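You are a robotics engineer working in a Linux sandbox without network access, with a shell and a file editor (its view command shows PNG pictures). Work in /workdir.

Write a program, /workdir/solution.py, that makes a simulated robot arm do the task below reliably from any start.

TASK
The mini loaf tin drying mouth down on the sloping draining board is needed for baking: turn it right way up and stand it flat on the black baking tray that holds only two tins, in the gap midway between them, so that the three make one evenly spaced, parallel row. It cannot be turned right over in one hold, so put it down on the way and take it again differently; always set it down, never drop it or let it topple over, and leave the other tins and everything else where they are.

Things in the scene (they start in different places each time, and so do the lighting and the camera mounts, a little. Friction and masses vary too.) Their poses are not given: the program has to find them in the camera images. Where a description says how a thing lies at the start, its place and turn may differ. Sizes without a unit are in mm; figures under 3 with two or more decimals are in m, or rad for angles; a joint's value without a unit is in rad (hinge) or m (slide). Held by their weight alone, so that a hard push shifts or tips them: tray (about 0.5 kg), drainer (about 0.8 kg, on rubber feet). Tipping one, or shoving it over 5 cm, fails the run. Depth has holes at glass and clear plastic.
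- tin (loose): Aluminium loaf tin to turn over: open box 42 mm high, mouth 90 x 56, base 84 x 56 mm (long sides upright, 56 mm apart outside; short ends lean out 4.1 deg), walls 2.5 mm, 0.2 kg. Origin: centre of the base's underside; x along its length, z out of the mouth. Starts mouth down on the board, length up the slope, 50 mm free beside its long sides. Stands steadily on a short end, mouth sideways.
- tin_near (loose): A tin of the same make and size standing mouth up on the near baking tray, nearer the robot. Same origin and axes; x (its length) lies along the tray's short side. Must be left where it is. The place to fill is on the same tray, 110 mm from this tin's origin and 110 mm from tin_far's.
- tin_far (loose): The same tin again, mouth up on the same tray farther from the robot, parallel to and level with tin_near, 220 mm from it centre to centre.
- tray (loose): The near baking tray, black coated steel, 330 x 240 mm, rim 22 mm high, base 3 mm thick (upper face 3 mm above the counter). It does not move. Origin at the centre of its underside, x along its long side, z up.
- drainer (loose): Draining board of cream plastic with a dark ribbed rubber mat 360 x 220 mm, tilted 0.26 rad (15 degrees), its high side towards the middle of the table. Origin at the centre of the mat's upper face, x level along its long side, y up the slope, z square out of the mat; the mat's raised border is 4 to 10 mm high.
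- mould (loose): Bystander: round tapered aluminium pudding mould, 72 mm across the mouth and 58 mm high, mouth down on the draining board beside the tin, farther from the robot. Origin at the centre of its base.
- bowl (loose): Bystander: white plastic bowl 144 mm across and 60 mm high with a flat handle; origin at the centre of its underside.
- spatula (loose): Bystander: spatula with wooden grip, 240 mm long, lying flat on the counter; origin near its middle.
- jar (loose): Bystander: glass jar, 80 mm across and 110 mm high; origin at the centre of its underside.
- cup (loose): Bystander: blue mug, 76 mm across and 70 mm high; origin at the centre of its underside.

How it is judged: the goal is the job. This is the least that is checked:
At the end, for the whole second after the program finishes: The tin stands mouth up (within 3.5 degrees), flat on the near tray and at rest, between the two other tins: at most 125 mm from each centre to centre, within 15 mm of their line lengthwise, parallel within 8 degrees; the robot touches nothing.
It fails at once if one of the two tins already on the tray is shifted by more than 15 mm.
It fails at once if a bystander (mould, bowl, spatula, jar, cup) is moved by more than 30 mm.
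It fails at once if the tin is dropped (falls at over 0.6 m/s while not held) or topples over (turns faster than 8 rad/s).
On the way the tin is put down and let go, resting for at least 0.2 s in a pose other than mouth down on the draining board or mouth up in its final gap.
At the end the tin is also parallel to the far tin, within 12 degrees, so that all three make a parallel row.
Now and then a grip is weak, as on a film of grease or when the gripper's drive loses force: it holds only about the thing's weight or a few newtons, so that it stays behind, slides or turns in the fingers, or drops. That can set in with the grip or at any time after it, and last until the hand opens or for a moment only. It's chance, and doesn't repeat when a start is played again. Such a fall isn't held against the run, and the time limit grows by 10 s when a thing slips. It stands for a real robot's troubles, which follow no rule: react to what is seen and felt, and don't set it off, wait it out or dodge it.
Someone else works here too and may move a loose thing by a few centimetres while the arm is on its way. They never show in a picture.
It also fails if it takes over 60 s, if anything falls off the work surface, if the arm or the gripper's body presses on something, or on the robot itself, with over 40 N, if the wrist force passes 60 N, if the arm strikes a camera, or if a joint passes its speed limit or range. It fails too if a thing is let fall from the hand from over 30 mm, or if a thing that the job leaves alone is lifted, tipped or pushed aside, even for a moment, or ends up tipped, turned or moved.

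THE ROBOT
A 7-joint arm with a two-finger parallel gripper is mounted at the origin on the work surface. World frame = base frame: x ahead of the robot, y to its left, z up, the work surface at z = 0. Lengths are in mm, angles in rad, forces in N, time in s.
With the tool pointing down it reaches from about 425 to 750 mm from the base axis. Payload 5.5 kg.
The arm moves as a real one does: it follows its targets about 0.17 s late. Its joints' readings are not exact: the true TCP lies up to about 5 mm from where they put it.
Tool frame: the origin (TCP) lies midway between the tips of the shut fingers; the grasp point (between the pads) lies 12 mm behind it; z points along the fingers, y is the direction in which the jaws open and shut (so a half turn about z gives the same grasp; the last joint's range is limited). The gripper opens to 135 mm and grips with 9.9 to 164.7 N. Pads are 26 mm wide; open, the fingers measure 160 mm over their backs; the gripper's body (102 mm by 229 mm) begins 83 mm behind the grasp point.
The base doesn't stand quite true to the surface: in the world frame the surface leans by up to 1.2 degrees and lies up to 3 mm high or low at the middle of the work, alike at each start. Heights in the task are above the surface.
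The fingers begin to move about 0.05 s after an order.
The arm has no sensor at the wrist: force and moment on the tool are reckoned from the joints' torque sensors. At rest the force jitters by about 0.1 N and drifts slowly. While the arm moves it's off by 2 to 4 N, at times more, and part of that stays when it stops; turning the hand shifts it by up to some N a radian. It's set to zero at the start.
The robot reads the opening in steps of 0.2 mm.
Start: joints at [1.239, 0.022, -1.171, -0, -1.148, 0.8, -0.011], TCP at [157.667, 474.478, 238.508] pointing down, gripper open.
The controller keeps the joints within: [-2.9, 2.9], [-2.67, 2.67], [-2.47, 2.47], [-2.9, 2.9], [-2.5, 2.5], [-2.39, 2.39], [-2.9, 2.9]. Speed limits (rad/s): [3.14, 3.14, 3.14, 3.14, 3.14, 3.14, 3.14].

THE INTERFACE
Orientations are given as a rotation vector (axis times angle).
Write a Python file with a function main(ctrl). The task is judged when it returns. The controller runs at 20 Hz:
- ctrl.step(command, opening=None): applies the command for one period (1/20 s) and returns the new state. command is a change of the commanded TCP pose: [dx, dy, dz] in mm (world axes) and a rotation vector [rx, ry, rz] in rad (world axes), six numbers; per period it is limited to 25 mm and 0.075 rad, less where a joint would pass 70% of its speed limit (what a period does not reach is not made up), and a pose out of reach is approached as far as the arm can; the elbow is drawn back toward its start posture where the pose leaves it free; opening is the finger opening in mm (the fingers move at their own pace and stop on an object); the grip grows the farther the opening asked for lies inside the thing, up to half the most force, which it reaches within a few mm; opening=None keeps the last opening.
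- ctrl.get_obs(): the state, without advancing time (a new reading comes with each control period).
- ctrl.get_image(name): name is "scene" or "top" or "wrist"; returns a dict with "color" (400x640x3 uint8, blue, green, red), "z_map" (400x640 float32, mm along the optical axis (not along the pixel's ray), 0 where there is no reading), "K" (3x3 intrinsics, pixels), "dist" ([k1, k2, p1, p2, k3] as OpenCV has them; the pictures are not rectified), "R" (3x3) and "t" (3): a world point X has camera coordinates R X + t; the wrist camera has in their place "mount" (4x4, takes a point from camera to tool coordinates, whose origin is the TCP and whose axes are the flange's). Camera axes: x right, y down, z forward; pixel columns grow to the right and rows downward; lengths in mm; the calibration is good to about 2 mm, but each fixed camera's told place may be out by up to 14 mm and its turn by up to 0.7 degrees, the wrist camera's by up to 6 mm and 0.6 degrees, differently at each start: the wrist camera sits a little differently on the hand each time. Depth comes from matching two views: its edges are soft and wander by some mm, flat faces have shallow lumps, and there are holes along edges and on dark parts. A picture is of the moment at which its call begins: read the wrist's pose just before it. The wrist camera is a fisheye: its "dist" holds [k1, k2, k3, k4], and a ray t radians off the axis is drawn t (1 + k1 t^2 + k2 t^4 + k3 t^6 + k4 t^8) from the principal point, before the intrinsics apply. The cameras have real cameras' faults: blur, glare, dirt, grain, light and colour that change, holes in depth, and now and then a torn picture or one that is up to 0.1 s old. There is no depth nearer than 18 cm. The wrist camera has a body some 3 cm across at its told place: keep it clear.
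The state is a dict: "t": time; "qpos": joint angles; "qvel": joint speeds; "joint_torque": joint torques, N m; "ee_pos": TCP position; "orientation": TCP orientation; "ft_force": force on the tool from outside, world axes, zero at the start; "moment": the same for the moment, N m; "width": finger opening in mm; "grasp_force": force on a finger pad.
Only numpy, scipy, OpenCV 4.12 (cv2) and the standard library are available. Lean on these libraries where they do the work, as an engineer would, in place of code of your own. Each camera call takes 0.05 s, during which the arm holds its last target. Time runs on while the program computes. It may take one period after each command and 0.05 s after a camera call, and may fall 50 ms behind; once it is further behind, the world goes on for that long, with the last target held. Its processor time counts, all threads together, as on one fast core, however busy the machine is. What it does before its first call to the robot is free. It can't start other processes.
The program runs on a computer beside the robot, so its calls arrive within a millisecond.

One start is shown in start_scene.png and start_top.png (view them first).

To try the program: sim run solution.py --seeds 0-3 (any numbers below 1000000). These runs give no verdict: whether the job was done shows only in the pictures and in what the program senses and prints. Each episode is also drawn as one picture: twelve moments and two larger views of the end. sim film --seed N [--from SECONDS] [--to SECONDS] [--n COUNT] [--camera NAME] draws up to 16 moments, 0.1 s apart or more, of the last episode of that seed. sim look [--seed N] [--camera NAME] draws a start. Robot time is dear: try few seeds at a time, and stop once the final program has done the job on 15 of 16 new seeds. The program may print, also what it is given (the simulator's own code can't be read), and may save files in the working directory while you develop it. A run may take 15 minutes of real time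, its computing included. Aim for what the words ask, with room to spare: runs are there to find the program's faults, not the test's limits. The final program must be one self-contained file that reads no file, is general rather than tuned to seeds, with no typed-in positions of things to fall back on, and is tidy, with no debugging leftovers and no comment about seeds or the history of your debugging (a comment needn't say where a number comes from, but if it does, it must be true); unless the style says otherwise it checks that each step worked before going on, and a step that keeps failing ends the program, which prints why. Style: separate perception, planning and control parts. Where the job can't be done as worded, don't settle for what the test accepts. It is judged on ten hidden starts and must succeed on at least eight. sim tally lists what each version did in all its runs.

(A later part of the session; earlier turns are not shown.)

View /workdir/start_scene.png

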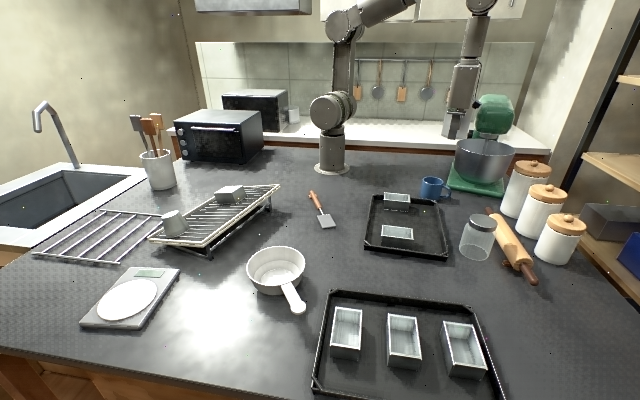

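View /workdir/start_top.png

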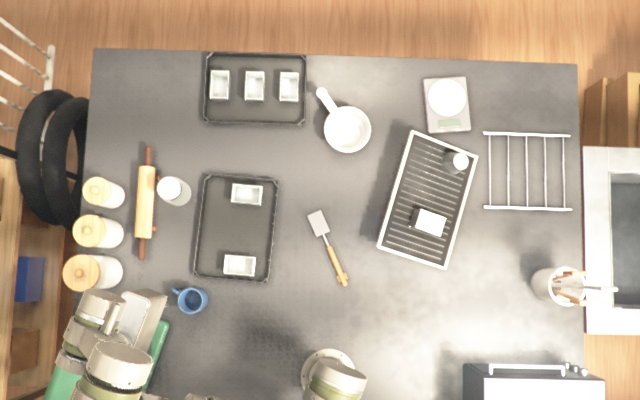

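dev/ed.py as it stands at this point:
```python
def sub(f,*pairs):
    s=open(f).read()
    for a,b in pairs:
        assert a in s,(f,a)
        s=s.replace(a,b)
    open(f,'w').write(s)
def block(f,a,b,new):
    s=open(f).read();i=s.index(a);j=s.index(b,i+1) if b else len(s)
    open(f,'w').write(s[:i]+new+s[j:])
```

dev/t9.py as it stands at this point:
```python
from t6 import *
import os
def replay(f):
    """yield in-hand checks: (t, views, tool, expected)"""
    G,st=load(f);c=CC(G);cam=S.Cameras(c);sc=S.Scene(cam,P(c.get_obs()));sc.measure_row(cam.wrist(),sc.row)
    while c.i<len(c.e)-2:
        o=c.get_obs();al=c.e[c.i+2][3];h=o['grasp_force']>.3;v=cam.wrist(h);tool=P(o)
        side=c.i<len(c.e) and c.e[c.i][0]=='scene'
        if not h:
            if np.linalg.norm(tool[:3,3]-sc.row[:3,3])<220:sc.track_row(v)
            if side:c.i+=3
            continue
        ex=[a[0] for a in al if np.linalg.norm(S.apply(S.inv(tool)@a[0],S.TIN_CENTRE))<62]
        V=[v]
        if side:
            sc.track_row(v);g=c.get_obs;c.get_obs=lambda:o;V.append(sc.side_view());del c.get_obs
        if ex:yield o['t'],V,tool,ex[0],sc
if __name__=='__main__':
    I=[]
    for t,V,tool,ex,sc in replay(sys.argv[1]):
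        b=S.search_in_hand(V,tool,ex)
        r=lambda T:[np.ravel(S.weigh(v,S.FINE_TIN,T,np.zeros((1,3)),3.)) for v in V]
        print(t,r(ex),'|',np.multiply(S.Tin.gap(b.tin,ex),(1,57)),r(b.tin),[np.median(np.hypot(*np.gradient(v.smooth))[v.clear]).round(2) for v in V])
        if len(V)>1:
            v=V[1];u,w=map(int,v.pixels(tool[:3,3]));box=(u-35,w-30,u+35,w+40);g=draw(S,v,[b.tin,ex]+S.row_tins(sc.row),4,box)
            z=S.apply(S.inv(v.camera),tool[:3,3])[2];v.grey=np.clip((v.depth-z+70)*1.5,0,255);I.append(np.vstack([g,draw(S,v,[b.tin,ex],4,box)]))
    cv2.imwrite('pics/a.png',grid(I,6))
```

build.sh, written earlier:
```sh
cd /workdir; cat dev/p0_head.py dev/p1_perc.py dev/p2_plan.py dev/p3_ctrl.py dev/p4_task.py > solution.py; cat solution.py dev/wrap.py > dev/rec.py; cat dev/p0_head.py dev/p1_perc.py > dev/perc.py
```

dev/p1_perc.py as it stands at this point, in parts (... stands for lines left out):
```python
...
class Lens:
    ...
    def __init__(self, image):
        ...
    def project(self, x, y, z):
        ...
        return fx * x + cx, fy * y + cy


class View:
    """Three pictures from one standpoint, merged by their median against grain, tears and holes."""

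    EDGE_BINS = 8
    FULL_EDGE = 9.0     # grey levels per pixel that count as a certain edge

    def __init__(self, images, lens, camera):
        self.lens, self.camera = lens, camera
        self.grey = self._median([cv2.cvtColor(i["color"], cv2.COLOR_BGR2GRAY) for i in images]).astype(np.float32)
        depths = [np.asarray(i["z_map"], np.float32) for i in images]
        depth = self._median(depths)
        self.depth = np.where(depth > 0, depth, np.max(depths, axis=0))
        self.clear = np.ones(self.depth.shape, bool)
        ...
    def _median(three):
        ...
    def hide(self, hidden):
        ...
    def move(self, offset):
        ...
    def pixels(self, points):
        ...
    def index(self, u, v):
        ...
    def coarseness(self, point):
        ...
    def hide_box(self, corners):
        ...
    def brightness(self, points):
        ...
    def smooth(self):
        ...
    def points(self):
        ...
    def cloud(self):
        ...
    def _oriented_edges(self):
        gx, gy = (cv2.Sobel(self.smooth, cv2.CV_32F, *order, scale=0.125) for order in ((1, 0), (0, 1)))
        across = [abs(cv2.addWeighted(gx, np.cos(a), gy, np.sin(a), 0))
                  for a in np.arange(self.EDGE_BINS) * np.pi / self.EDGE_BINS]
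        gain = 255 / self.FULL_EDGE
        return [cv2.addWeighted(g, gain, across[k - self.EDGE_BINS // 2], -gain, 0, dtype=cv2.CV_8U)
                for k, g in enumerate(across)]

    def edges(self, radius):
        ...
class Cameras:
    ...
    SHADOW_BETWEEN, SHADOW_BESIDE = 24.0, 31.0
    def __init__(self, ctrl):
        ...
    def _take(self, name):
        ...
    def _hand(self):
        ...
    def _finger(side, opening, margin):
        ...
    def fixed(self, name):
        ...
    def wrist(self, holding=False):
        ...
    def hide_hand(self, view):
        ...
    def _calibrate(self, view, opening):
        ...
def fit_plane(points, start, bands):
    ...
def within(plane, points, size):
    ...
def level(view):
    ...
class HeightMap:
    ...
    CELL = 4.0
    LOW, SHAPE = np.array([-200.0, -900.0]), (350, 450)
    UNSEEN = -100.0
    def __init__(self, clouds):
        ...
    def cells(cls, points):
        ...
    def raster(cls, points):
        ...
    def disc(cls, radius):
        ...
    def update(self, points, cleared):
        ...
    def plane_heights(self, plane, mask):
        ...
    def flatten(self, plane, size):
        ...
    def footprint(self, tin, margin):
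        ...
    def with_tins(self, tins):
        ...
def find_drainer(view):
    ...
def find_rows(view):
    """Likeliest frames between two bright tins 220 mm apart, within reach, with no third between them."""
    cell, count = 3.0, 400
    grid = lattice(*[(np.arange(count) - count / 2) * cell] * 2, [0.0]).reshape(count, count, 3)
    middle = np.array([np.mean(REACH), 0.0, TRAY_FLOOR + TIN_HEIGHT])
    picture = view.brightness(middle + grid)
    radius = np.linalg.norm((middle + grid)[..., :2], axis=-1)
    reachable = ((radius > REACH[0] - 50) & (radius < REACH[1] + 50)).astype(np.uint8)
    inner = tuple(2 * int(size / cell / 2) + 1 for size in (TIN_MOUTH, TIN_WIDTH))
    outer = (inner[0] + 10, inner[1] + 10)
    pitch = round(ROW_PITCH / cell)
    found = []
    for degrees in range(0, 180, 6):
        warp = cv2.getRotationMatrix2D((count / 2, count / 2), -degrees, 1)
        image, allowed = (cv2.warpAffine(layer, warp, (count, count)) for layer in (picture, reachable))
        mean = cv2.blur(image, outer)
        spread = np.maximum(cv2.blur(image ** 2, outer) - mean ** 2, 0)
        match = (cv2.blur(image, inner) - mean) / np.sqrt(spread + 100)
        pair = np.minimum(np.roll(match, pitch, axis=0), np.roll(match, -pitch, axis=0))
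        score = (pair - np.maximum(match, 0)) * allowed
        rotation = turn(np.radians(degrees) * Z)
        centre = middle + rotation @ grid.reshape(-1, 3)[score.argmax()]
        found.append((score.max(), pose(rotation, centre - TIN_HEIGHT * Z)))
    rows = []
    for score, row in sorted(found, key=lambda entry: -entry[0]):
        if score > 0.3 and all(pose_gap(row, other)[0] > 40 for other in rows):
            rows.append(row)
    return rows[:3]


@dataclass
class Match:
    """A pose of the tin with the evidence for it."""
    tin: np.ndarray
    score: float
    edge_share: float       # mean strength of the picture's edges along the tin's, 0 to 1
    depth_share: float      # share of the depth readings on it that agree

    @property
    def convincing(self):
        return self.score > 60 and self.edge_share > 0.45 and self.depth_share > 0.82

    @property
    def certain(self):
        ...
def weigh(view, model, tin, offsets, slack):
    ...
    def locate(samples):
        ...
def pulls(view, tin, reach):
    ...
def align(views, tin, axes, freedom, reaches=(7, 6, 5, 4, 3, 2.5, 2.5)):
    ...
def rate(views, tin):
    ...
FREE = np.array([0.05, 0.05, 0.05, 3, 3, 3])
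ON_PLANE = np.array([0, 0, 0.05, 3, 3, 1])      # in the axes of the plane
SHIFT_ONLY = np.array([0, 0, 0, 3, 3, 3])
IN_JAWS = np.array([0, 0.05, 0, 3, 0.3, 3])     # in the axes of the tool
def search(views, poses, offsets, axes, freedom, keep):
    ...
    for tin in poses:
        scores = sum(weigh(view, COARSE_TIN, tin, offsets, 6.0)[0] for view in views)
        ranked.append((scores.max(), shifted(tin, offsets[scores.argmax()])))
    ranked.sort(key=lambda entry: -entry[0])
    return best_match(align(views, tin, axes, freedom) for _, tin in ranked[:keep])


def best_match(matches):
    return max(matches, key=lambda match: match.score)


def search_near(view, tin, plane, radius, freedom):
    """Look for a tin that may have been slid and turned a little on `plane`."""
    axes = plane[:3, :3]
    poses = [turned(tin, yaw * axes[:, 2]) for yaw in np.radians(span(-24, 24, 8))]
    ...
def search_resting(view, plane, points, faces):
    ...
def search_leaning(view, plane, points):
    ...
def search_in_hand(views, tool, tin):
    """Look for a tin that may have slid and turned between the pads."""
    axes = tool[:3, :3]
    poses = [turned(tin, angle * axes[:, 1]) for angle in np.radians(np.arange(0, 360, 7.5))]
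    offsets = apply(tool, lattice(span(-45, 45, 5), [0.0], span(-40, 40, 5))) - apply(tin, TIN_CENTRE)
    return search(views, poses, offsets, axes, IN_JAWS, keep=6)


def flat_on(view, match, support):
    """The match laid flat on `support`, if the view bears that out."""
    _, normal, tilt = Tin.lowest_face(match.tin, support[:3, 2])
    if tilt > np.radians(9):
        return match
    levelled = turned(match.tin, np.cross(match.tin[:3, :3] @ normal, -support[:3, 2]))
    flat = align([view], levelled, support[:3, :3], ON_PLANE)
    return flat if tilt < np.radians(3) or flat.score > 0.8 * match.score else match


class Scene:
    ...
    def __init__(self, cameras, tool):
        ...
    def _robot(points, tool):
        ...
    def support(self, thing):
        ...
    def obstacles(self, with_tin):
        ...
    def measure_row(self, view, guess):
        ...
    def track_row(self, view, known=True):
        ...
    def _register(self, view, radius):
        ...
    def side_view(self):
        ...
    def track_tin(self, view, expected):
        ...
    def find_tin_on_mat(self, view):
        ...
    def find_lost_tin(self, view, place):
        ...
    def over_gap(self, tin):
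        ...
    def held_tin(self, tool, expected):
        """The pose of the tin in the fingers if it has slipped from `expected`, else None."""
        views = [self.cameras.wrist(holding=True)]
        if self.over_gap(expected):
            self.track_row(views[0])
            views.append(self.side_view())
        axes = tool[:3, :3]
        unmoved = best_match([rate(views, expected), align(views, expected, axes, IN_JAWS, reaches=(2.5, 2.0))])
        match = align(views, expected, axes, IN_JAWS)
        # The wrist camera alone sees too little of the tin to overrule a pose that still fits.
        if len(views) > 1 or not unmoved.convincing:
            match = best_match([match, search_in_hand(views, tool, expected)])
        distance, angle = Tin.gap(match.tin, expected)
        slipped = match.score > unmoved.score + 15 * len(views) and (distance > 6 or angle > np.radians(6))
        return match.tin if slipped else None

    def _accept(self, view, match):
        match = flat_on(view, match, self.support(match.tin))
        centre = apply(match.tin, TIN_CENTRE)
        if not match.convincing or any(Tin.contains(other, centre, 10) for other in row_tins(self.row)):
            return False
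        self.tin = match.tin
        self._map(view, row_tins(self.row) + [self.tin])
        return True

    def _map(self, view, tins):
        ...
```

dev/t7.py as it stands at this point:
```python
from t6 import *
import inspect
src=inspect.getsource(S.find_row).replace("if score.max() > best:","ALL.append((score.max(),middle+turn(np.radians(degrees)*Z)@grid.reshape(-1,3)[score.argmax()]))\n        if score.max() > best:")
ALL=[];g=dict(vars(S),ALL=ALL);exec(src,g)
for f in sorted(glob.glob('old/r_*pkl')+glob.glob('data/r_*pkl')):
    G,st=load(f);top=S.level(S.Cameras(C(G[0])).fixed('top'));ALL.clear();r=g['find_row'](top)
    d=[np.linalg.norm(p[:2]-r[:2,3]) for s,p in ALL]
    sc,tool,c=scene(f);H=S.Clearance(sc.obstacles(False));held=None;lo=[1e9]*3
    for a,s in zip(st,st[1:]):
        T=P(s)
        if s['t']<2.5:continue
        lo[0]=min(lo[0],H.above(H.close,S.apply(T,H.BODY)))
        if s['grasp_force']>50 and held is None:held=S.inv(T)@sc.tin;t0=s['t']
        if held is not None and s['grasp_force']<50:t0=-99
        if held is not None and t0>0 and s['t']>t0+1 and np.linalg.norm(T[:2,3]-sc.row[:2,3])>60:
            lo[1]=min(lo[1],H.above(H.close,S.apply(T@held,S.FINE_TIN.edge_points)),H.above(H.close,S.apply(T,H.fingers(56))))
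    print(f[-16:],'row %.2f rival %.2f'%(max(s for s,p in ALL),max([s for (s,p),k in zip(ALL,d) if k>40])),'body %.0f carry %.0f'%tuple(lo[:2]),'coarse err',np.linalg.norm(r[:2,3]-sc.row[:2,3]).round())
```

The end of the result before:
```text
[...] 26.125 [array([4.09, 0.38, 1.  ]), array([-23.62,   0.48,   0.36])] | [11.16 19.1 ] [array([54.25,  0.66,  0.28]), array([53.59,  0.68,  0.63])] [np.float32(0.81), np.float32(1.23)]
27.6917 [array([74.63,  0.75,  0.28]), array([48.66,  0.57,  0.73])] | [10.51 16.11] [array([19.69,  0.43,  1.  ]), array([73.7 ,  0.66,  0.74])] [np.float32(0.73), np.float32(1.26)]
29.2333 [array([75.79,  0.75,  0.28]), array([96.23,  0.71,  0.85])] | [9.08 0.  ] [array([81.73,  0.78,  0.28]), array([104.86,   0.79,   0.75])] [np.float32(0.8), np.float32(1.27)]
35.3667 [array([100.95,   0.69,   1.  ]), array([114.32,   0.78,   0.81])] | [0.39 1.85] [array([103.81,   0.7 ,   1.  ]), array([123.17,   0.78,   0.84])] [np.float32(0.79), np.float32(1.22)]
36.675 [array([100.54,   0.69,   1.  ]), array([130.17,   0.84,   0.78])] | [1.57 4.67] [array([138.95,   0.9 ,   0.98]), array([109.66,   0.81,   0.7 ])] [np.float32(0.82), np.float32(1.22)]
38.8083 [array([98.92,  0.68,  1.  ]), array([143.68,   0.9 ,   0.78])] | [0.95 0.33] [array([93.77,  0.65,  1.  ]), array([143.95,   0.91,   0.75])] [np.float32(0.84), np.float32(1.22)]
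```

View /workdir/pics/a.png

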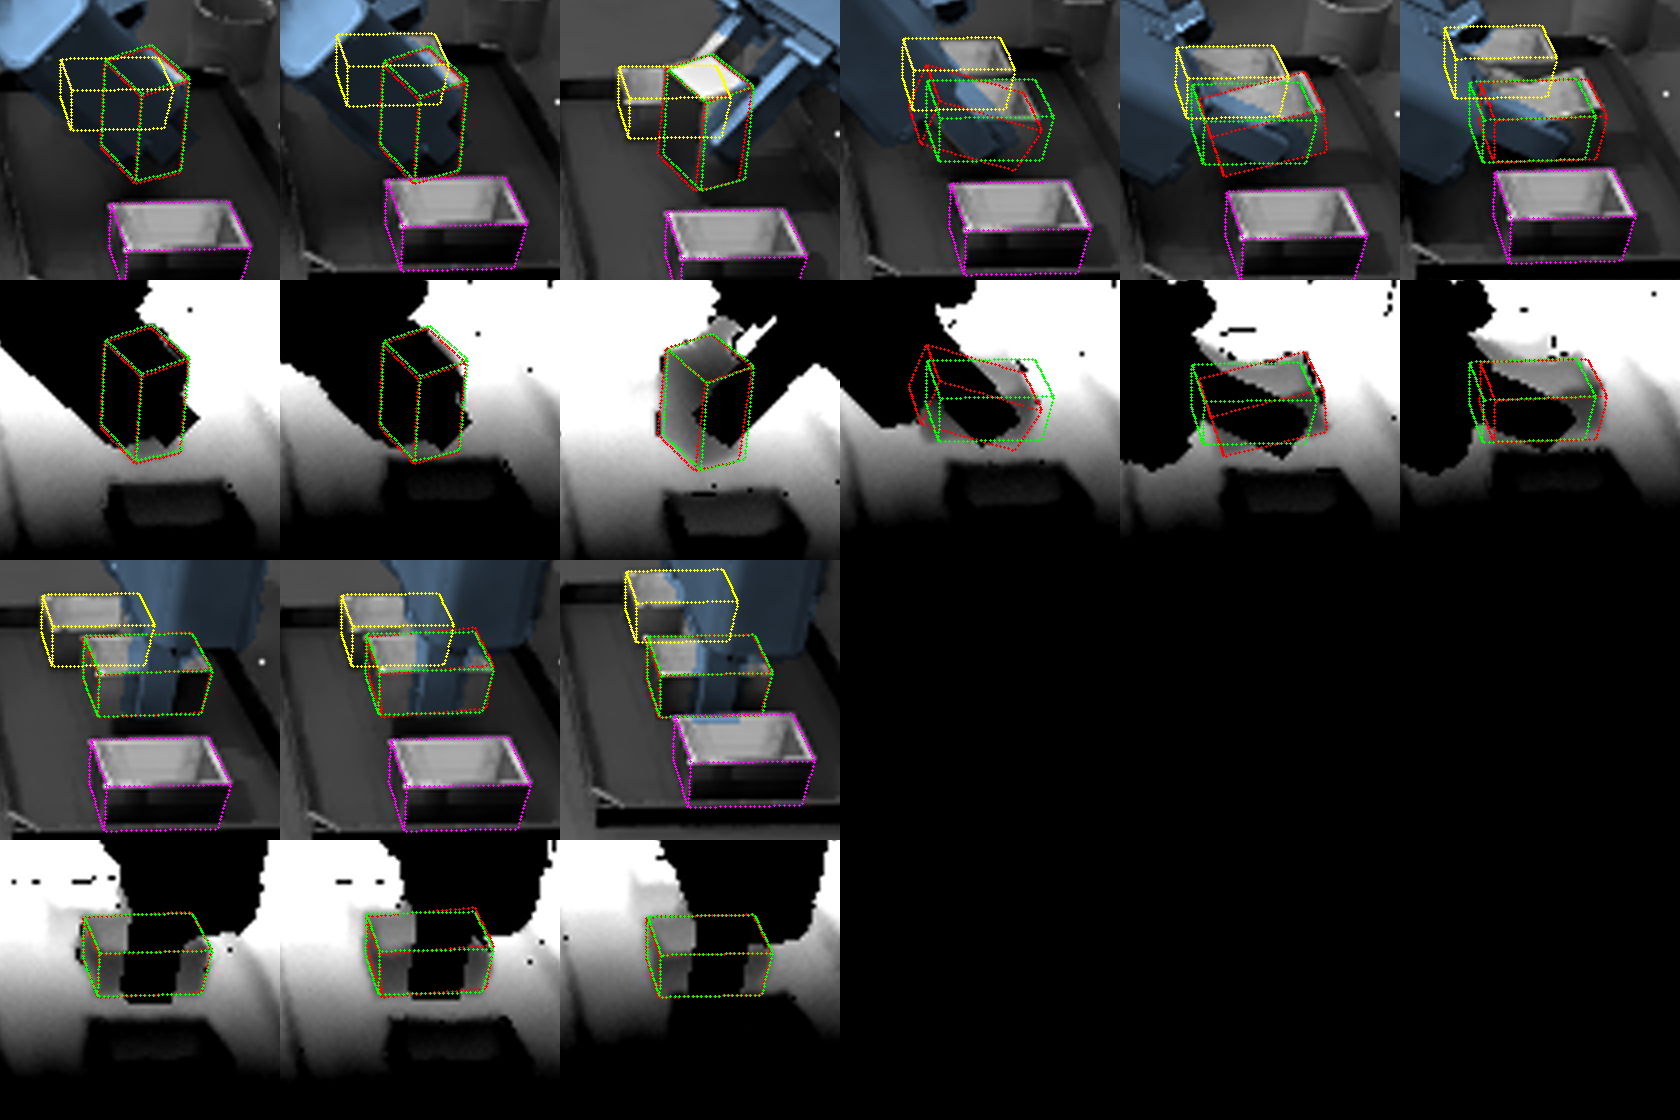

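```bash
cd /workdir; python3 - <<'E'
import sys;sys.path.insert(0,'dev')
from ed import *
P='dev/p1_perc.py'
block(P,'        axes = tool[:3, :3]\n        unmoved','    def _accept','''        return find_slip(views, tool, expected)

''')
sub(P,('def flat_on(','''def find_slip(views, tool, expected):
    """The held tin's pose if `views` (the wrist's first) clearly show it elsewhere than `expected`, else None."""
    axes = tool[:3, :3]
    wrist, others = views[:1], views[1:]
    unmoved = best_match([rate(wrist, expected), align(wrist, expected, axes, IN_JAWS, reaches=(2.5, 2.0))])
    to_beat = unmoved.score + 15
    if others:
        # A fixed camera may be placed a little wrongly, so a mere shift in its view is no sign of a slip.
        offsets = lattice(*[span(-10, 10, 5)] * 3)
        to_beat += search(others, [expected], offsets, axes, SHIFT_ONLY, keep=1).score
    match = align(views, expected, axes, IN_JAWS)
    # The wrist camera alone sees too little of the tin to overrule a pose that still fits.
    if others or not unmoved.convincing:
        match = best_match([match, search_in_hand(views, tool, expected)])
    distance, angle = Tin.gap(match.tin, expected)
    better = (match.solid, match.score) > (unmoved.solid, to_beat)
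    return match.tin if better and (distance > 6 or angle > np.radians(6)) else None


def flat_on('''),
('''    @property
    def convincing(self):
        return self.score > 60 and self.edge_share > 0.45 and self.depth_share > 0.82
''','''    @property
    def solid(self):
        return self.depth_share > 0.65

    @property
    def convincing(self):
        needed_edges = 0.25 if self.depth_share > 0.95 else 0.5
        return self.score > 60 and self.edge_share > needed_edges and self.depth_share > 0.82
'''),
('key=lambda match: match.score)\n\n\ndef search_near','key=lambda match: (match.solid, match.score))\n\n\ndef search_near'),
('''def best_match(matches):
''','''def best_match(matches):
    """The highest score, but a match that the depth contradicts only for want of another."""
'''),
('if tilt > np.radians(9):','if tilt > np.radians(12):'),
('''        gx, gy = (cv2.Sobel(self.smooth, cv2.CV_32F, *order, scale=0.125) for order in ((1, 0), (0, 1)))
''','''        boost = np.clip(self.DIM / (self.smooth + 10), 1, self.MAX_BOOST)
        gx, gy = (boost * cv2.Sobel(self.smooth, cv2.CV_32F, *order, scale=0.125) for order in ((1, 0), (0, 1)))
'''),
('''count as a certain edge
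''','''count as a certain edge
    DIM, MAX_BOOST = 130.0, 2.0     # edges darker than DIM count for more
'''))
E
sh dev/build.sh
cat > dev/t10.py <<'E'
from t9 import *
from multiprocessing import Pool
S.View.MAX_BOOST=float(sys.argv[1])
def one(f):
    out=[];rng=np.random.default_rng(0);cnt=[0,0];otr=S.Scene.track_row
    def tr(s,*a,**k):
        r=otr(s,*a,**k);cnt[0]+=1;cnt[1]+=not r;return r
    S.Scene.track_row=tr
    for t,V,tool,ex,sc in replay(f):
        r=S.find_slip(V,tool,ex)
        if r is not None:out.append(('alarm',f[-16:],round(t,1),len(V),np.multiply(S.Tin.gap(r,ex),(1,57.3)).round()));continue
        d=rng.normal(size=3)*[1,0,1];d*=rng.uniform(0,18)/np.linalg.norm(d);a=rng.uniform(10,50)*rng.choice([-1,1])
        r=S.find_slip(V,tool,S.turned(ex,np.radians(a)*tool[:3,1],tool[:3,:3]@d))
        out.append(('test',f[-16:],round(t,1),len(V),None if r is None else np.multiply(S.Tin.gap(r,ex),(1,57.3)).round(1),round(a)))
    S.Scene.track_row=otr
    return out,cnt
if __name__=='__main__':
    F=sorted(glob.glob('data/r_*pkl')+glob.glob('old/r_17992243*pkl'))
    R=Pool(4).map(one,F,1);O=[o for r,c in R for o in r];print('row tracks, failed',np.sum([c for r,c in R],0))
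    for o in O:
        if o[0]=='alarm' or o[4] is None or o[4][1]>6 or o[4][0]>7:print(*o)
    for n in(1,2):
        E=np.array([o[4] for o in O if o[0]=='test' and o[3]==n and o[4] is not None]);print(n,len(E),np.percentile(E,[50,90],axis=0).ravel())
E
export OMP_NUM_THREADS=1; for b in 1 2; do echo boost $b; python3 dev/t10.py $b; done
```

```text
boost 1
row tracks, failed [221  30]
test 224843_44293.pkl 17.5 1 [ 39.4 179.7] 43
test 224902_48993.pkl 19.3 2 [ 6.2 10.1] -17
test 224908_18741.pkl 8.4 1 [28.1 85.8] 43
test 225142_41466.pkl 8.5 1 [7.7 0.1] 43
alarm 225142_41466.pkl 22.7 2 [ 5. 22.]
alarm 225800_29853.pkl 8.9 1 [25.  1.]
test 226169_37838.pkl 8.9 1 [8.6 0.4] 43
alarm 226335_47930.pkl 23.6 2 [ 5. 74.]
alarm 226335_47930.pkl 25.2 2 [33.  2.]
alarm 226388_16203.pkl 12.6 2 [ 4. 14.]
alarm 226388_16203.pkl 27.6 2 [24.  3.]
test 227124_37168.pkl 8.7 1 [24.9 68.4] 43
alarm 227124_37168.pkl 27.7 2 [11. 16.]
alarm 227124_37168.pkl 29.2 2 [10. 15.]
test 224348_35222.pkl 8.8 1 [11.1  0.4] 43
test 224348_35222.pkl 10.9 1 [5.3 8.5] 43
test 224348_35222.pkl 15.7 1 [10.3  1.3] -17
test 224348_35222.pkl 28.6 2 [28.8 33.1] 15
alarm 224385_97629.pkl 8.4 1 [24.  0.]
alarm 224385_97629.pkl 10.7 1 [25.  1.]
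1 31 [ 1.6  0.4 11.1  8.5]
2 109 [2.3  1.5  3.7  3.52]
boost 2
row tracks, failed [221  25]
test 224843_44293.pkl 17.5 1 [ 40.1 179.7] 43
test 224902_48993.pkl 19.3 2 [6.4 9.9] -17
test 225142_41466.pkl 8.5 1 [7.7 0.2] 43
alarm 225142_41466.pkl 22.7 2 [ 5. 22.]
alarm 225800_29853.pkl 8.9 1 [25.  1.]
test 226169_37838.pkl 8.9 1 [8.7 0.1] 43
alarm 226335_47930.pkl 23.6 2 [ 5. 74.]
alarm 226335_47930.pkl 25.2 2 [33.  2.]
alarm 226388_16203.pkl 12.6 2 [ 4. 14.]
alarm 226388_16203.pkl 27.6 2 [24.  3.]
test 227124_37168.pkl 8.7 1 [24.9 68.4] 43
alarm 227124_37168.pkl 27.7 2 [11. 16.]
alarm 227124_37168.pkl 29.2 2 [10. 15.]
test 224348_35222.pkl 8.8 1 [11.1  0.4] 43
test 224348_35222.pkl 15.7 1 [10.3  1.3] -17
test 224348_35222.pkl 28.6 2 [ 42.7 166.5] 15
test 224348_35222.pkl 31.8 2 [ 8.8 18. ] -46
alarm 224385_97629.pkl 8.4 1 [24.  0.]
alarm 224385_97629.pkl 10.7 1 [25.  1.]
1 31 [ 1.6  0.4 10.3  3.8]
2 109 [2.3  1.8  3.98 3.62]
```

```bash
cd /workdir; python3 - <<'E'
import sys;sys.path.insert(0,'dev')
from ed import *
block('dev/p1_perc.py','        ends = []\n','    def _register','''        shifts = []
        for tin in row_tins(self.row):
            match = align([view], tin, self.row[:3, :3], ON_PLANE)
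            if not (known and match.convincing):
                match = best_match([match, search_near(view, tin, self.row, 50, ON_PLANE)])
            if match.convincing:
                shifts.append((match.tin[:3, 3] - tin[:3, 3]) @ self.row[:3, :3] * (1, 1, 0))
        if len(shifts) == 2 and abs(shifts[1][0] - shifts[0][0]) < 12:
            self.row = self.row @ frame(np.mean(shifts, axis=0), Z, 2 * ROW_PITCH * X + shifts[1] - shifts[0])
        elif known and len(shifts) == 1 and np.linalg.norm(shifts[0]) < 14:     # the hand hides the other
            self.row = self.row @ pose(position=shifts[0])
        else:
            return False
        return True

''')
E
sh dev/build.sh; awk 'length>120' solution.py; OMP_NUM_THREADS=1 python3 dev/t10.py 2; md5sum solution.py; sim run solution.py --seeds 102
```

```text
row tracks, failed [221   4]
test 224843_44293.pkl 17.5 1 [ 40.1 179.7] 43
test 224902_48993.pkl 19.3 2 [6.4 9.9] -17
test 225142_41466.pkl 8.5 1 [7.7 0.2] 43
alarm 225142_41466.pkl 22.7 2 [ 5. 22.]
alarm 225800_29853.pkl 8.9 1 [25.  1.]
test 226169_37838.pkl 8.9 1 [8.7 0.1] 43
alarm 226335_47930.pkl 23.6 2 [ 5. 74.]
alarm 226335_47930.pkl 25.2 2 [33.  2.]
alarm 226388_16203.pkl 12.6 2 [ 4. 14.]
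alarm 226388_16203.pkl 27.6 2 [24.  2.]
test 227124_37168.pkl 8.7 1 [24.9 68.4] 43
alarm 227124_37168.pkl 27.7 2 [11. 16.]
alarm 227124_37168.pkl 29.2 2 [10. 15.]
test 224348_35222.pkl 8.8 1 [11.1  0.4] 43
test 224348_35222.pkl 15.7 1 [10.3  1.3] -17
test 224348_35222.pkl 28.6 2 [ 42.8 166.5] 15
test 224348_35222.pkl 31.8 2 [ 8.8 18. ] -46
alarm 224385_97629.pkl 8.4 1 [24.  0.]
alarm 224385_97629.pkl 10.7 1 [25.  1.]
1 31 [ 1.6  0.4 10.3  3.8]
2 109 [2.4  1.7  4.06 3.7 ]
32a6c2dfcfe5bc8f49d17974c5ad7198  solution.py
seed 102: ran (28.42 s, 1.38 s of it while the program computed)
  peaks (forces smoothed over 0.04 s; joint_speed as a share of its limit): {'wrist_N': 9.21, 'joint_speed': 0.41}
  printed:
      4.7 s  the tin lies on its mouth at (512, -295)
      8.0 s  gripped at 55.7 mm, to be set on its end
     13.8 s  the tin is down, felt
     15.8 s  the tin lies on its end at (481, 279)
     19.7 s  gripped at 55.7 mm, to be set on its base
     25.0 s  the tin is down, felt
     27.0 s  the tin lies on its base at (481, 279)
     27.0 s  it is 0.7 mm and 0.5 deg from its place in the row
     27.0 s  done
seed 102 drawn, picture: /workdir/pics/film_44_102.png
1 run
```

```bash
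cd /workdir; sim run solution.py --seeds 200-203;  sim run solution.py --seeds 204-207
```

```text
seed 200: ran (28.35 s, 1.6 s of it while the program computed)
  peaks (forces smoothed over 0.04 s; joint_speed as a share of its limit): {'wrist_N': 6.44, 'joint_speed': 0.39}
  printed:
      4.6 s  the tin lies on its mouth at (479, -221)
      7.9 s  gripped at 55.7 mm, to be set on its end
     13.2 s  the tin is down, felt
     15.2 s  the tin lies on its end at (553, 216)
     19.4 s  gripped at 55.9 mm, to be set on its base
     24.9 s  the tin is down, felt
     26.9 s  the tin lies on its base at (550, 244)
     26.9 s  it is 0.2 mm and 0.6 deg from its place in the row
     26.9 s  done
seed 201: ran (29.07 s, 1.62 s of it while the program computed)
  peaks (forces smoothed over 0.04 s; joint_speed as a share of its limit): {'wrist_N': 14.62, 'joint_speed': 0.41}
  printed:
      4.7 s  the tin lies on its mouth at (420, -267)
      8.0 s  gripped at 55.7 mm, to be set on its end
     13.9 s  the tin is down, felt
     15.9 s  the tin lies on its end at (495, 257)
     19.9 s  gripped at 55.7 mm, to be set on its base
     25.6 s  the tin is down, felt
     27.6 s  the tin lies on its base at (494, 257)
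     27.6 s  it is 0.9 mm and 0.1 deg from its place in the row
     27.6 s  done
seed 202: ran (29.55 s, 1.75 s of it while the program computed)
  peaks (forces smoothed over 0.04 s; joint_speed as a share of its limit): {'wrist_N': 10.43, 'joint_speed': 0.38}
  printed:
      4.7 s  the tin lies on its mouth at (429, -251)
      8.1 s  gripped at 55.7 mm, to be set on its end
     13.8 s  the tin is down, felt
     15.8 s  the tin lies on its end at (552, 257)
     20.1 s  gripped at 55.7 mm, to be set on its base
     26.1 s  the tin is down, felt
     28.1 s  the tin lies on its base at (553, 255)
     28.1 s  it is 0.8 mm and 0.3 deg from its place in the row
     28.1 s  done
seed 203: ran (28.82 s, 1.62 s of it while the program computed)
  peaks (forces smoothed over 0.04 s; joint_speed as a share of its limit): {'wrist_N': 8.97, 'joint_speed': 0.45}
  printed:
      4.7 s  the tin lies on its mouth at (610, -229)
      8.2 s  gripped at 55.7 mm, to be set on its end
     13.9 s  the tin is down, felt
     16.0 s  the tin lies on its end at (529, 332)
     19.9 s  gripped at 55.7 mm, to be set on its base
     25.4 s  the tin is down, felt
     27.4 s  the tin lies on its base at (532, 330)
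     27.4 s  it is 0.4 mm and 0.1 deg from its place in the row
     27.4 s  done
seed 200 drawn, picture: /workdir/pics/film_48_200.png
seed 201 drawn, picture: /workdir/pics/film_48_201.png
seed 202 drawn, picture: /workdir/pics/film_48_202.png
seed 203 drawn, picture: /workdir/pics/film_48_203.png
4 run
seed 204: ran (29.34 s, 1.54 s of it while the program computed)
  peaks (forces smoothed over 0.04 s; joint_speed as a share of its limit): {'wrist_N': 7.51, 'joint_speed': 0.41}
  printed:
      4.8 s  the tin lies on its mouth at (434, -315)
      8.1 s  gripped at 55.7 mm, to be set on its end
     14.3 s  the tin is down, felt
     16.3 s  the tin lies on its end at (456, 350)
     20.4 s  gripped at 55.7 mm, to be set on its base
     25.9 s  the tin is down, felt
     27.9 s  the tin lies on its base at (458, 348)
     27.9 s  it is 0.3 mm and 0.4 deg from its place in the row
     27.9 s  done
seed 205: ran (29.05 s, 1.65 s of it while the program computed)
  peaks (forces smoothed over 0.04 s; joint_speed as a share of its limit): {'wrist_N': 16.32, 'joint_speed': 0.43}
  printed:
      4.9 s  the tin lies on its mouth at (417, -400)
      8.3 s  gripped at 55.7 mm, to be set on its end
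     13.8 s  the tin is down, felt
     15.9 s  the tin lies on its end at (517, 150)
     19.8 s  gripped at 55.7 mm, to be set on its base
     25.6 s  the tin is down, felt
     27.6 s  the tin lies on its base at (519, 143)
     27.6 s  it is 2.1 mm and 0.4 deg from its place in the row
     27.6 s  done
seed 206: ran (28.39 s, 1.69 s of it while the program computed)
  peaks (forces smoothed over 0.04 s; joint_speed as a share of its limit): {'wrist_N': 9.78, 'joint_speed': 0.38}
  printed:
      4.5 s  the tin lies on its mouth at (474, -224)
      7.9 s  gripped at 55.7 mm, to be set on its end
     13.5 s  the tin is down, felt
     15.6 s  the tin lies on its end at (556, 264)
     19.4 s  gripped at 55.7 mm, to be set on its base
     24.9 s  the tin is down, felt
     26.9 s  the tin lies on its base at (558, 262)
     26.9 s  it is 0.9 mm and 1.1 deg from its place in the row
     26.9 s  done
seed 207: ran (28.82 s, 1.68 s of it while the program computed)
  peaks (forces smoothed over 0.04 s; joint_speed as a share of its limit): {'wrist_N': 5.56, 'joint_speed': 0.45}
  printed:
      4.8 s  the tin lies on its mouth at (378, -350)
      7.9 s  gripped at 55.7 mm, to be set on its end
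     13.8 s  the tin is down, felt
     15.7 s  the tin lies on its end at (455, 239)
     19.9 s  gripped at 55.7 mm, to be set on its base
     25.4 s  the tin is down, felt
     27.4 s  the tin lies on its base at (455, 238)
     27.4 s  it is 0.1 mm and 0.4 deg from its place in the row
     27.4 s  done
seed 204 drawn, picture: /workdir/pics/film_52_204.png
seed 205 drawn, picture: /workdir/pics/film_52_205.png
seed 206 drawn, picture: /workdir/pics/film_52_206.png
seed 207 drawn, picture: /workdir/pics/film_52_207.png
4 run
```

```bash
cd /workdir; sim run solution.py --seeds 208-211;  sim run solution.py --seeds 212-215; python3 - <<'E'
import cv2,glob,numpy as np
I=[]
for s in range(200,216):
    im=cv2.imread(glob.glob('/workdir/pics/film_*_%d.png'%s)[0])[675:,600:][60:360,90:500].copy();cv2.putText(im,str(s),(5,20),0,.6,(0,255,255),2);I.append(im)
cv2.imwrite('/workdir/pics/a.png',np.vstack([np.hstack(I[i:i+4]) for i in range(0,16,4)]))
E
```

View /workdir/pics/a.png

```text
seed 208: ran (29.96 s, 1.51 s of it while the program computed)
  peaks (forces smoothed over 0.04 s; joint_speed as a share of its limit): {'wrist_N': 12.75, 'joint_speed': 0.49}
  printed:
      5.1 s  the tin lies on its mouth at (500, -420)
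      8.5 s  gripped at 55.7 mm, to be set on its end
     14.9 s  the tin is down, felt
     16.9 s  the tin lies on its end at (503, 294)
     20.8 s  gripped at 55.7 mm, to be set on its base
     26.5 s  the tin is down, felt
     28.5 s  the tin lies on its base at (503, 292)
     28.5 s  it is 1.1 mm and 0.1 deg from its place in the row
     28.5 s  done
seed 209: ran (29.89 s, 1.59 s of it while the program computed)
  peaks (forces smoothed over 0.04 s; joint_speed as a share of its limit): {'wrist_N': 11.97, 'joint_speed': 0.46}
  printed:
      5.1 s  the tin lies on its mouth at (535, -443)
      8.4 s  gripped at 55.7 mm, to be set on its end
     14.9 s  the tin is down, felt
     16.9 s  the tin lies on its end at (475, 291)
     20.6 s  gripped at 55.7 mm, to be set on its base
     26.5 s  the tin is down, felt
     28.4 s  the tin lies on its base at (477, 287)
     28.4 s  it is 0.4 mm and 0.4 deg from its place in the row
     28.4 s  done
seed 210: ran (28.78 s, 1.58 s of it while the program computed)
  peaks (forces smoothed over 0.04 s; joint_speed as a share of its limit): {'wrist_N': 8.34, 'joint_speed': 0.41}
  printed:
      4.9 s  the tin lies on its mouth at (464, -343)
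      8.1 s  gripped at 55.7 mm, to be set on its end
     13.8 s  the tin is down, felt
     15.9 s  the tin lies on its end at (524, 229)
     19.7 s  gripped at 55.7 mm, to be set on its base
     25.4 s  the tin is down, felt
     27.3 s  the tin lies on its base at (524, 226)
     27.3 s  it is 0.6 mm and 0.0 deg from its place in the row
     27.3 s  done
seed 211: ran (29.45 s, 1.65 s of it while the program computed)
  peaks (forces smoothed over 0.04 s; joint_speed as a share of its limit): {'wrist_N': 11.95, 'joint_speed': 0.47}
  printed:
      4.9 s  the tin lies on its mouth at (495, -278)
      8.2 s  gripped at 55.7 mm, to be set on its end
     14.4 s  the tin is down, felt
     16.4 s  the tin lies on its end at (506, 355)
     20.3 s  gripped at 55.7 mm, to be set on its base
     26.0 s  the tin is down, felt
     28.0 s  the tin lies on its base at (507, 353)
     28.0 s  it is 1.8 mm and 0.6 deg from its place in the row
     28.0 s  done
seed 208 drawn, picture: /workdir/pics/film_56_208.png
seed 209 drawn, picture: /workdir/pics/film_56_209.png
seed 210 drawn, picture: /workdir/pics/film_56_210.png
seed 211 drawn, picture: /workdir/pics/film_56_211.png
4 run
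seed 212: ran (28.81 s, 1.56 s of it while the program computed)
  peaks (forces smoothed over 0.04 s; joint_speed as a share of its limit): {'wrist_N': 11.29, 'joint_speed': 0.45}
  printed:
      4.9 s  the tin lies on its mouth at (492, -380)
      8.2 s  gripped at 55.7 mm, to be set on its end
     13.8 s  the tin is down, felt
     15.8 s  the tin lies on its end at (493, 157)
     19.8 s  gripped at 55.7 mm, to be set on its base
     25.4 s  the tin is down, felt
     27.4 s  the tin lies on its base at (494, 156)
     27.4 s  it is 0.7 mm and 0.0 deg from its place in the row
     27.4 s  done
seed 213: ran (29.97 s, 1.52 s of it while the program computed)
  peaks (forces smoothed over 0.04 s; joint_speed as a share of its limit): {'wrist_N': 8.0, 'joint_speed': 0.46}
  printed:
      5.2 s  the tin lies on its mouth at (496, -428)
      8.6 s  gripped at 55.7 mm, to be set on its end
     15.0 s  the tin is down, felt
     17.0 s  the tin lies on its end at (421, 319)
     20.9 s  gripped at 56.1 mm, to be set on its base
     26.6 s  the tin is down, felt
     28.5 s  the tin lies on its base at (422, 317)
     28.5 s  it is 0.7 mm and 0.7 deg from its place in the row
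     28.5 s  done
seed 214: ran (28.61 s, 1.61 s of it while the program computed)
  peaks (forces smoothed over 0.04 s; joint_speed as a share of its limit): {'wrist_N': 12.99, 'joint_speed': 0.45}
  printed:
      4.4 s  the tin lies on its mouth at (512, -278)
      7.8 s  gripped at 55.7 mm, to be set on its end
     13.3 s  the tin is down, felt
     15.4 s  the tin lies on its end at (537, 168)
     19.4 s  gripped at 55.7 mm, to be set on its base
     25.1 s  the tin is down, felt
     27.2 s  the tin lies on its base at (545, 139)
     27.2 s  it is 0.8 mm and 0.2 deg from its place in the row
     27.2 s  done
seed 215: ran (27.93 s, 1.58 s of it while the program computed)
  peaks (forces smoothed over 0.04 s; joint_speed as a share of its limit): {'wrist_N': 8.42, 'joint_speed': 0.43}
  printed:
      4.5 s  the tin lies on its mouth at (485, -242)
      7.7 s  gripped at 55.7 mm, to be set on its end
     13.1 s  the tin is down, felt
     15.0 s  the tin lies on its end at (494, 215)
     19.0 s  gripped at 55.7 mm, to be set on its base
     24.5 s  the tin is down, felt
     26.5 s  the tin lies on its base at (496, 219)
     26.5 s  it is 5.5 mm and 0.1 deg from its place in the row
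     26.5 s  done
seed 212 drawn, picture: /workdir/pics/film_60_212.png
seed 213 drawn, picture: /workdir/pics/film_60_213.png
seed 214 drawn, picture: /workdir/pics/film_60_214.png
seed 215 drawn, picture: /workdir/pics/film_60_215.png
4 run
```

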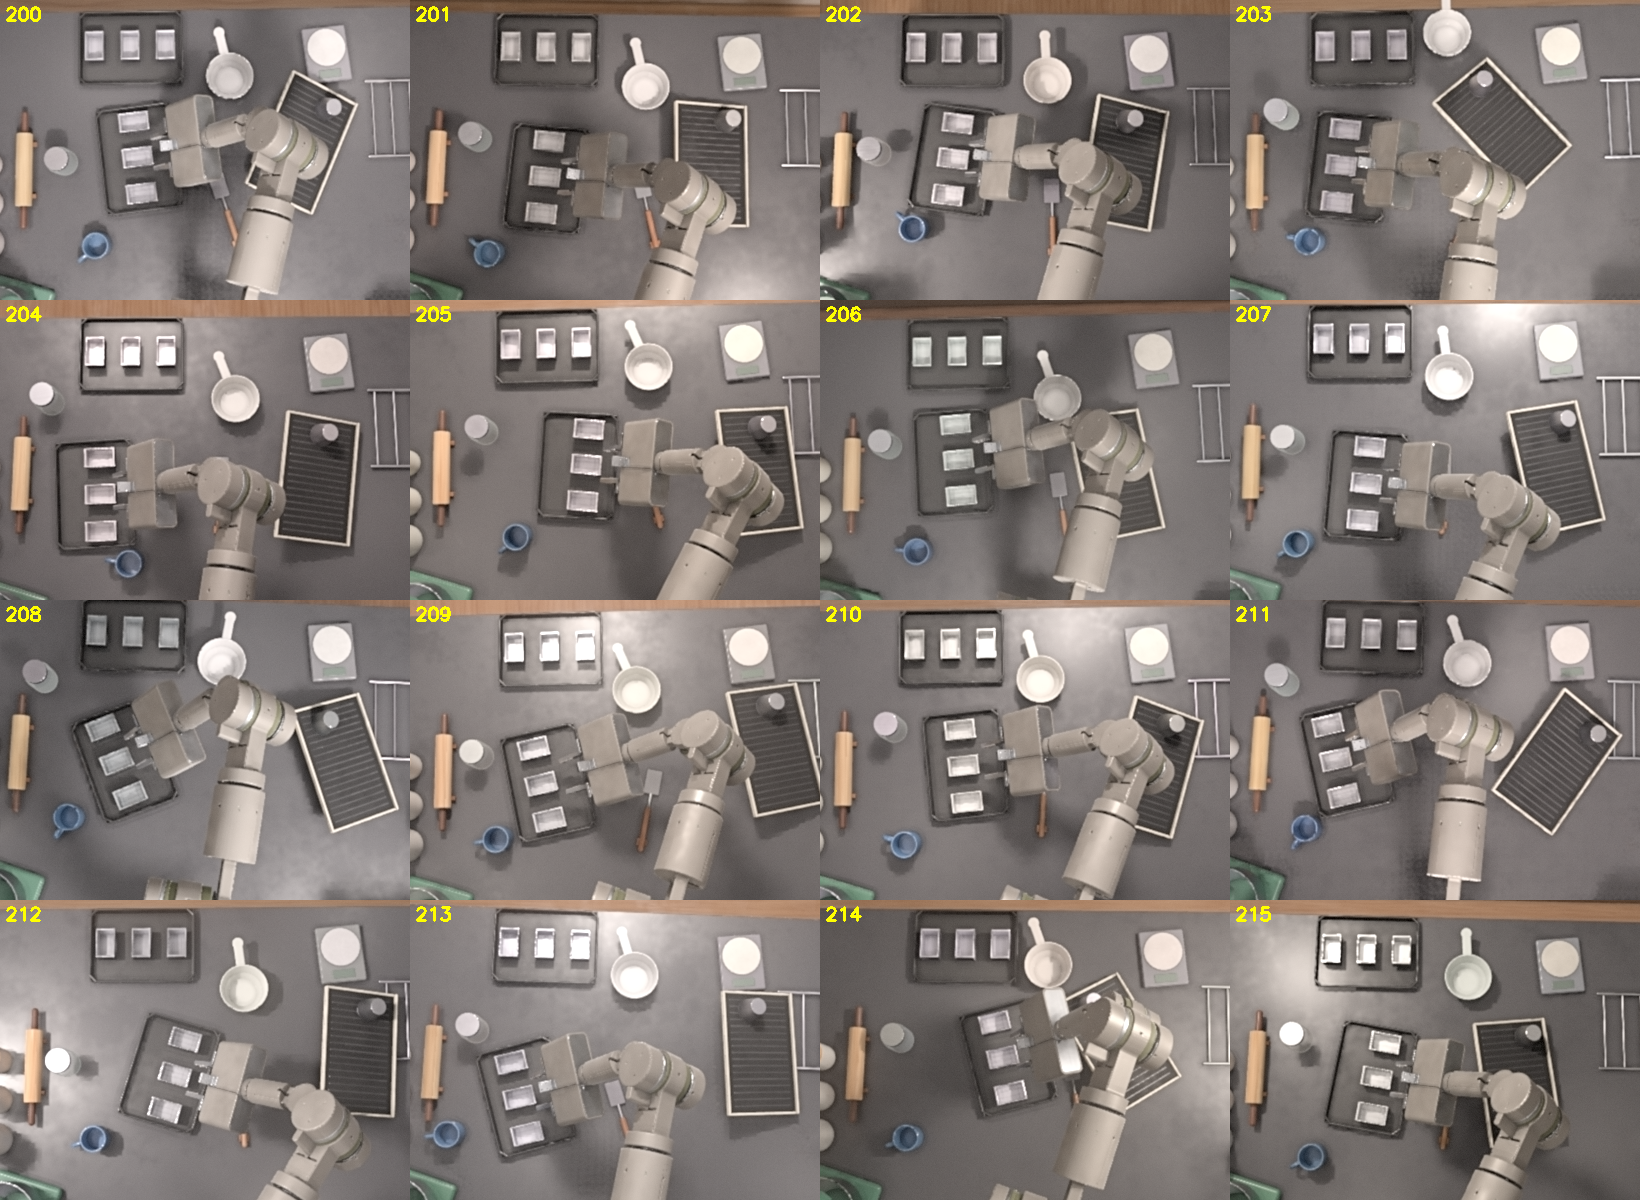

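```bash
cd /workdir; md5sum solution.py; grep -nE "open\(|pickle|seed|debug" solution.py; sim tally solution.py | tail -8; rm -rf data old __pycache__ dev/__pycache__
```

```text
32a6c2dfcfe5bc8f49d17974c5ad7198  solution.py
version 13, dev/odd20.py: 1 runs, on seeds 20; peak wrist force 4 N, highest fall 1 mm, largest shift of a thing to be left alone 0 mm
version 14, dev/odd22.py: 1 runs, on seeds 22; peak wrist force 8 N, highest fall 0 mm, largest shift of a thing to be left alone 0 mm
version 15, dev/odd21.py: 1 runs, on seeds 21; peak wrist force 11 N, highest fall 0 mm, largest shift of a thing to be left alone 0 mm
version 16, dev/odd22.py: 1 runs, on seeds 22; peak wrist force 9 N, highest fall 0 mm, largest shift of a thing to be left alone 0 mm
version 17, dev/odd23.py: 1 runs, on seeds 23; peak wrist force 10 N, highest fall 0 mm, largest shift of a thing to be left alone 0 mm
version 18, solution.py: 8 runs, on seeds 100-107; peak wrist force 15 N, highest fall 0 mm, largest shift of a thing to be left alone 0 mm
version 19, dev/rec.py: 1 runs, on seeds 102; peak wrist force 22 N, highest fall 3 mm, largest shift of a thing to be left alone 0 mm
version 20, solution.py as it stands: 17 runs, on seeds 102,200-215; peak wrist force 16 N, highest fall 0 mm, largest shift of a thing to be left alone 0 mm
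```

```bash
cd /workdir; sim tally | head -14
```

```text
versions 1-8: 25 runs
version 9, dev/odd18.py: 1 runs, on seeds 18; peak wrist force 12 N, highest fall 0 mm, largest shift of a thing to be left alone 0 mm
version 10, dev/odd19.py: 1 runs, on seeds 19; peak wrist force 6 N, highest fall 0 mm, largest shift of a thing to be left alone 0 mm
version 11, dev/odd17.py: 1 runs, on seeds 17; peak wrist force 12 N, highest fall 0 mm, largest shift of a thing to be left alone 0 mm
version 12, dev/odd19.py: 1 runs, on seeds 19; peak wrist force 17 N, highest fall 1 mm, largest shift of a thing to be left alone 0 mm
version 13, dev/odd20.py: 1 runs, on seeds 20; peak wrist force 4 N, highest fall 1 mm, largest shift of a thing to be left alone 0 mm
version 14, dev/odd22.py: 1 runs, on seeds 22; peak wrist force 8 N, highest fall 0 mm, largest shift of a thing to be left alone 0 mm
version 15, dev/odd21.py: 1 runs, on seeds 21; peak wrist force 11 N, highest fall 0 mm, largest shift of a thing to be left alone 0 mm
version 16, dev/odd22.py: 1 runs, on seeds 22; peak wrist force 9 N, highest fall 0 mm, largest shift of a thing to be left alone 0 mm
version 17, dev/odd23.py: 1 runs, on seeds 23; peak wrist force 10 N, highest fall 0 mm, largest shift of a thing to be left alone 0 mm
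version 18, solution.py: 8 runs, on seeds 100-107; peak wrist force 15 N, highest fall 0 mm, largest shift of a thing to be left alone 0 mm
version 19, dev/rec.py: 1 runs, on seeds 102; peak wrist force 22 N, highest fall 3 mm, largest shift of a thing to be left alone 0 mm
version 20, solution.py as it stands: 17 runs, on seeds 102,200-215; peak wrist force 16 N, highest fall 0 mm, largest shift of a thing to be left alone 0 mm
```

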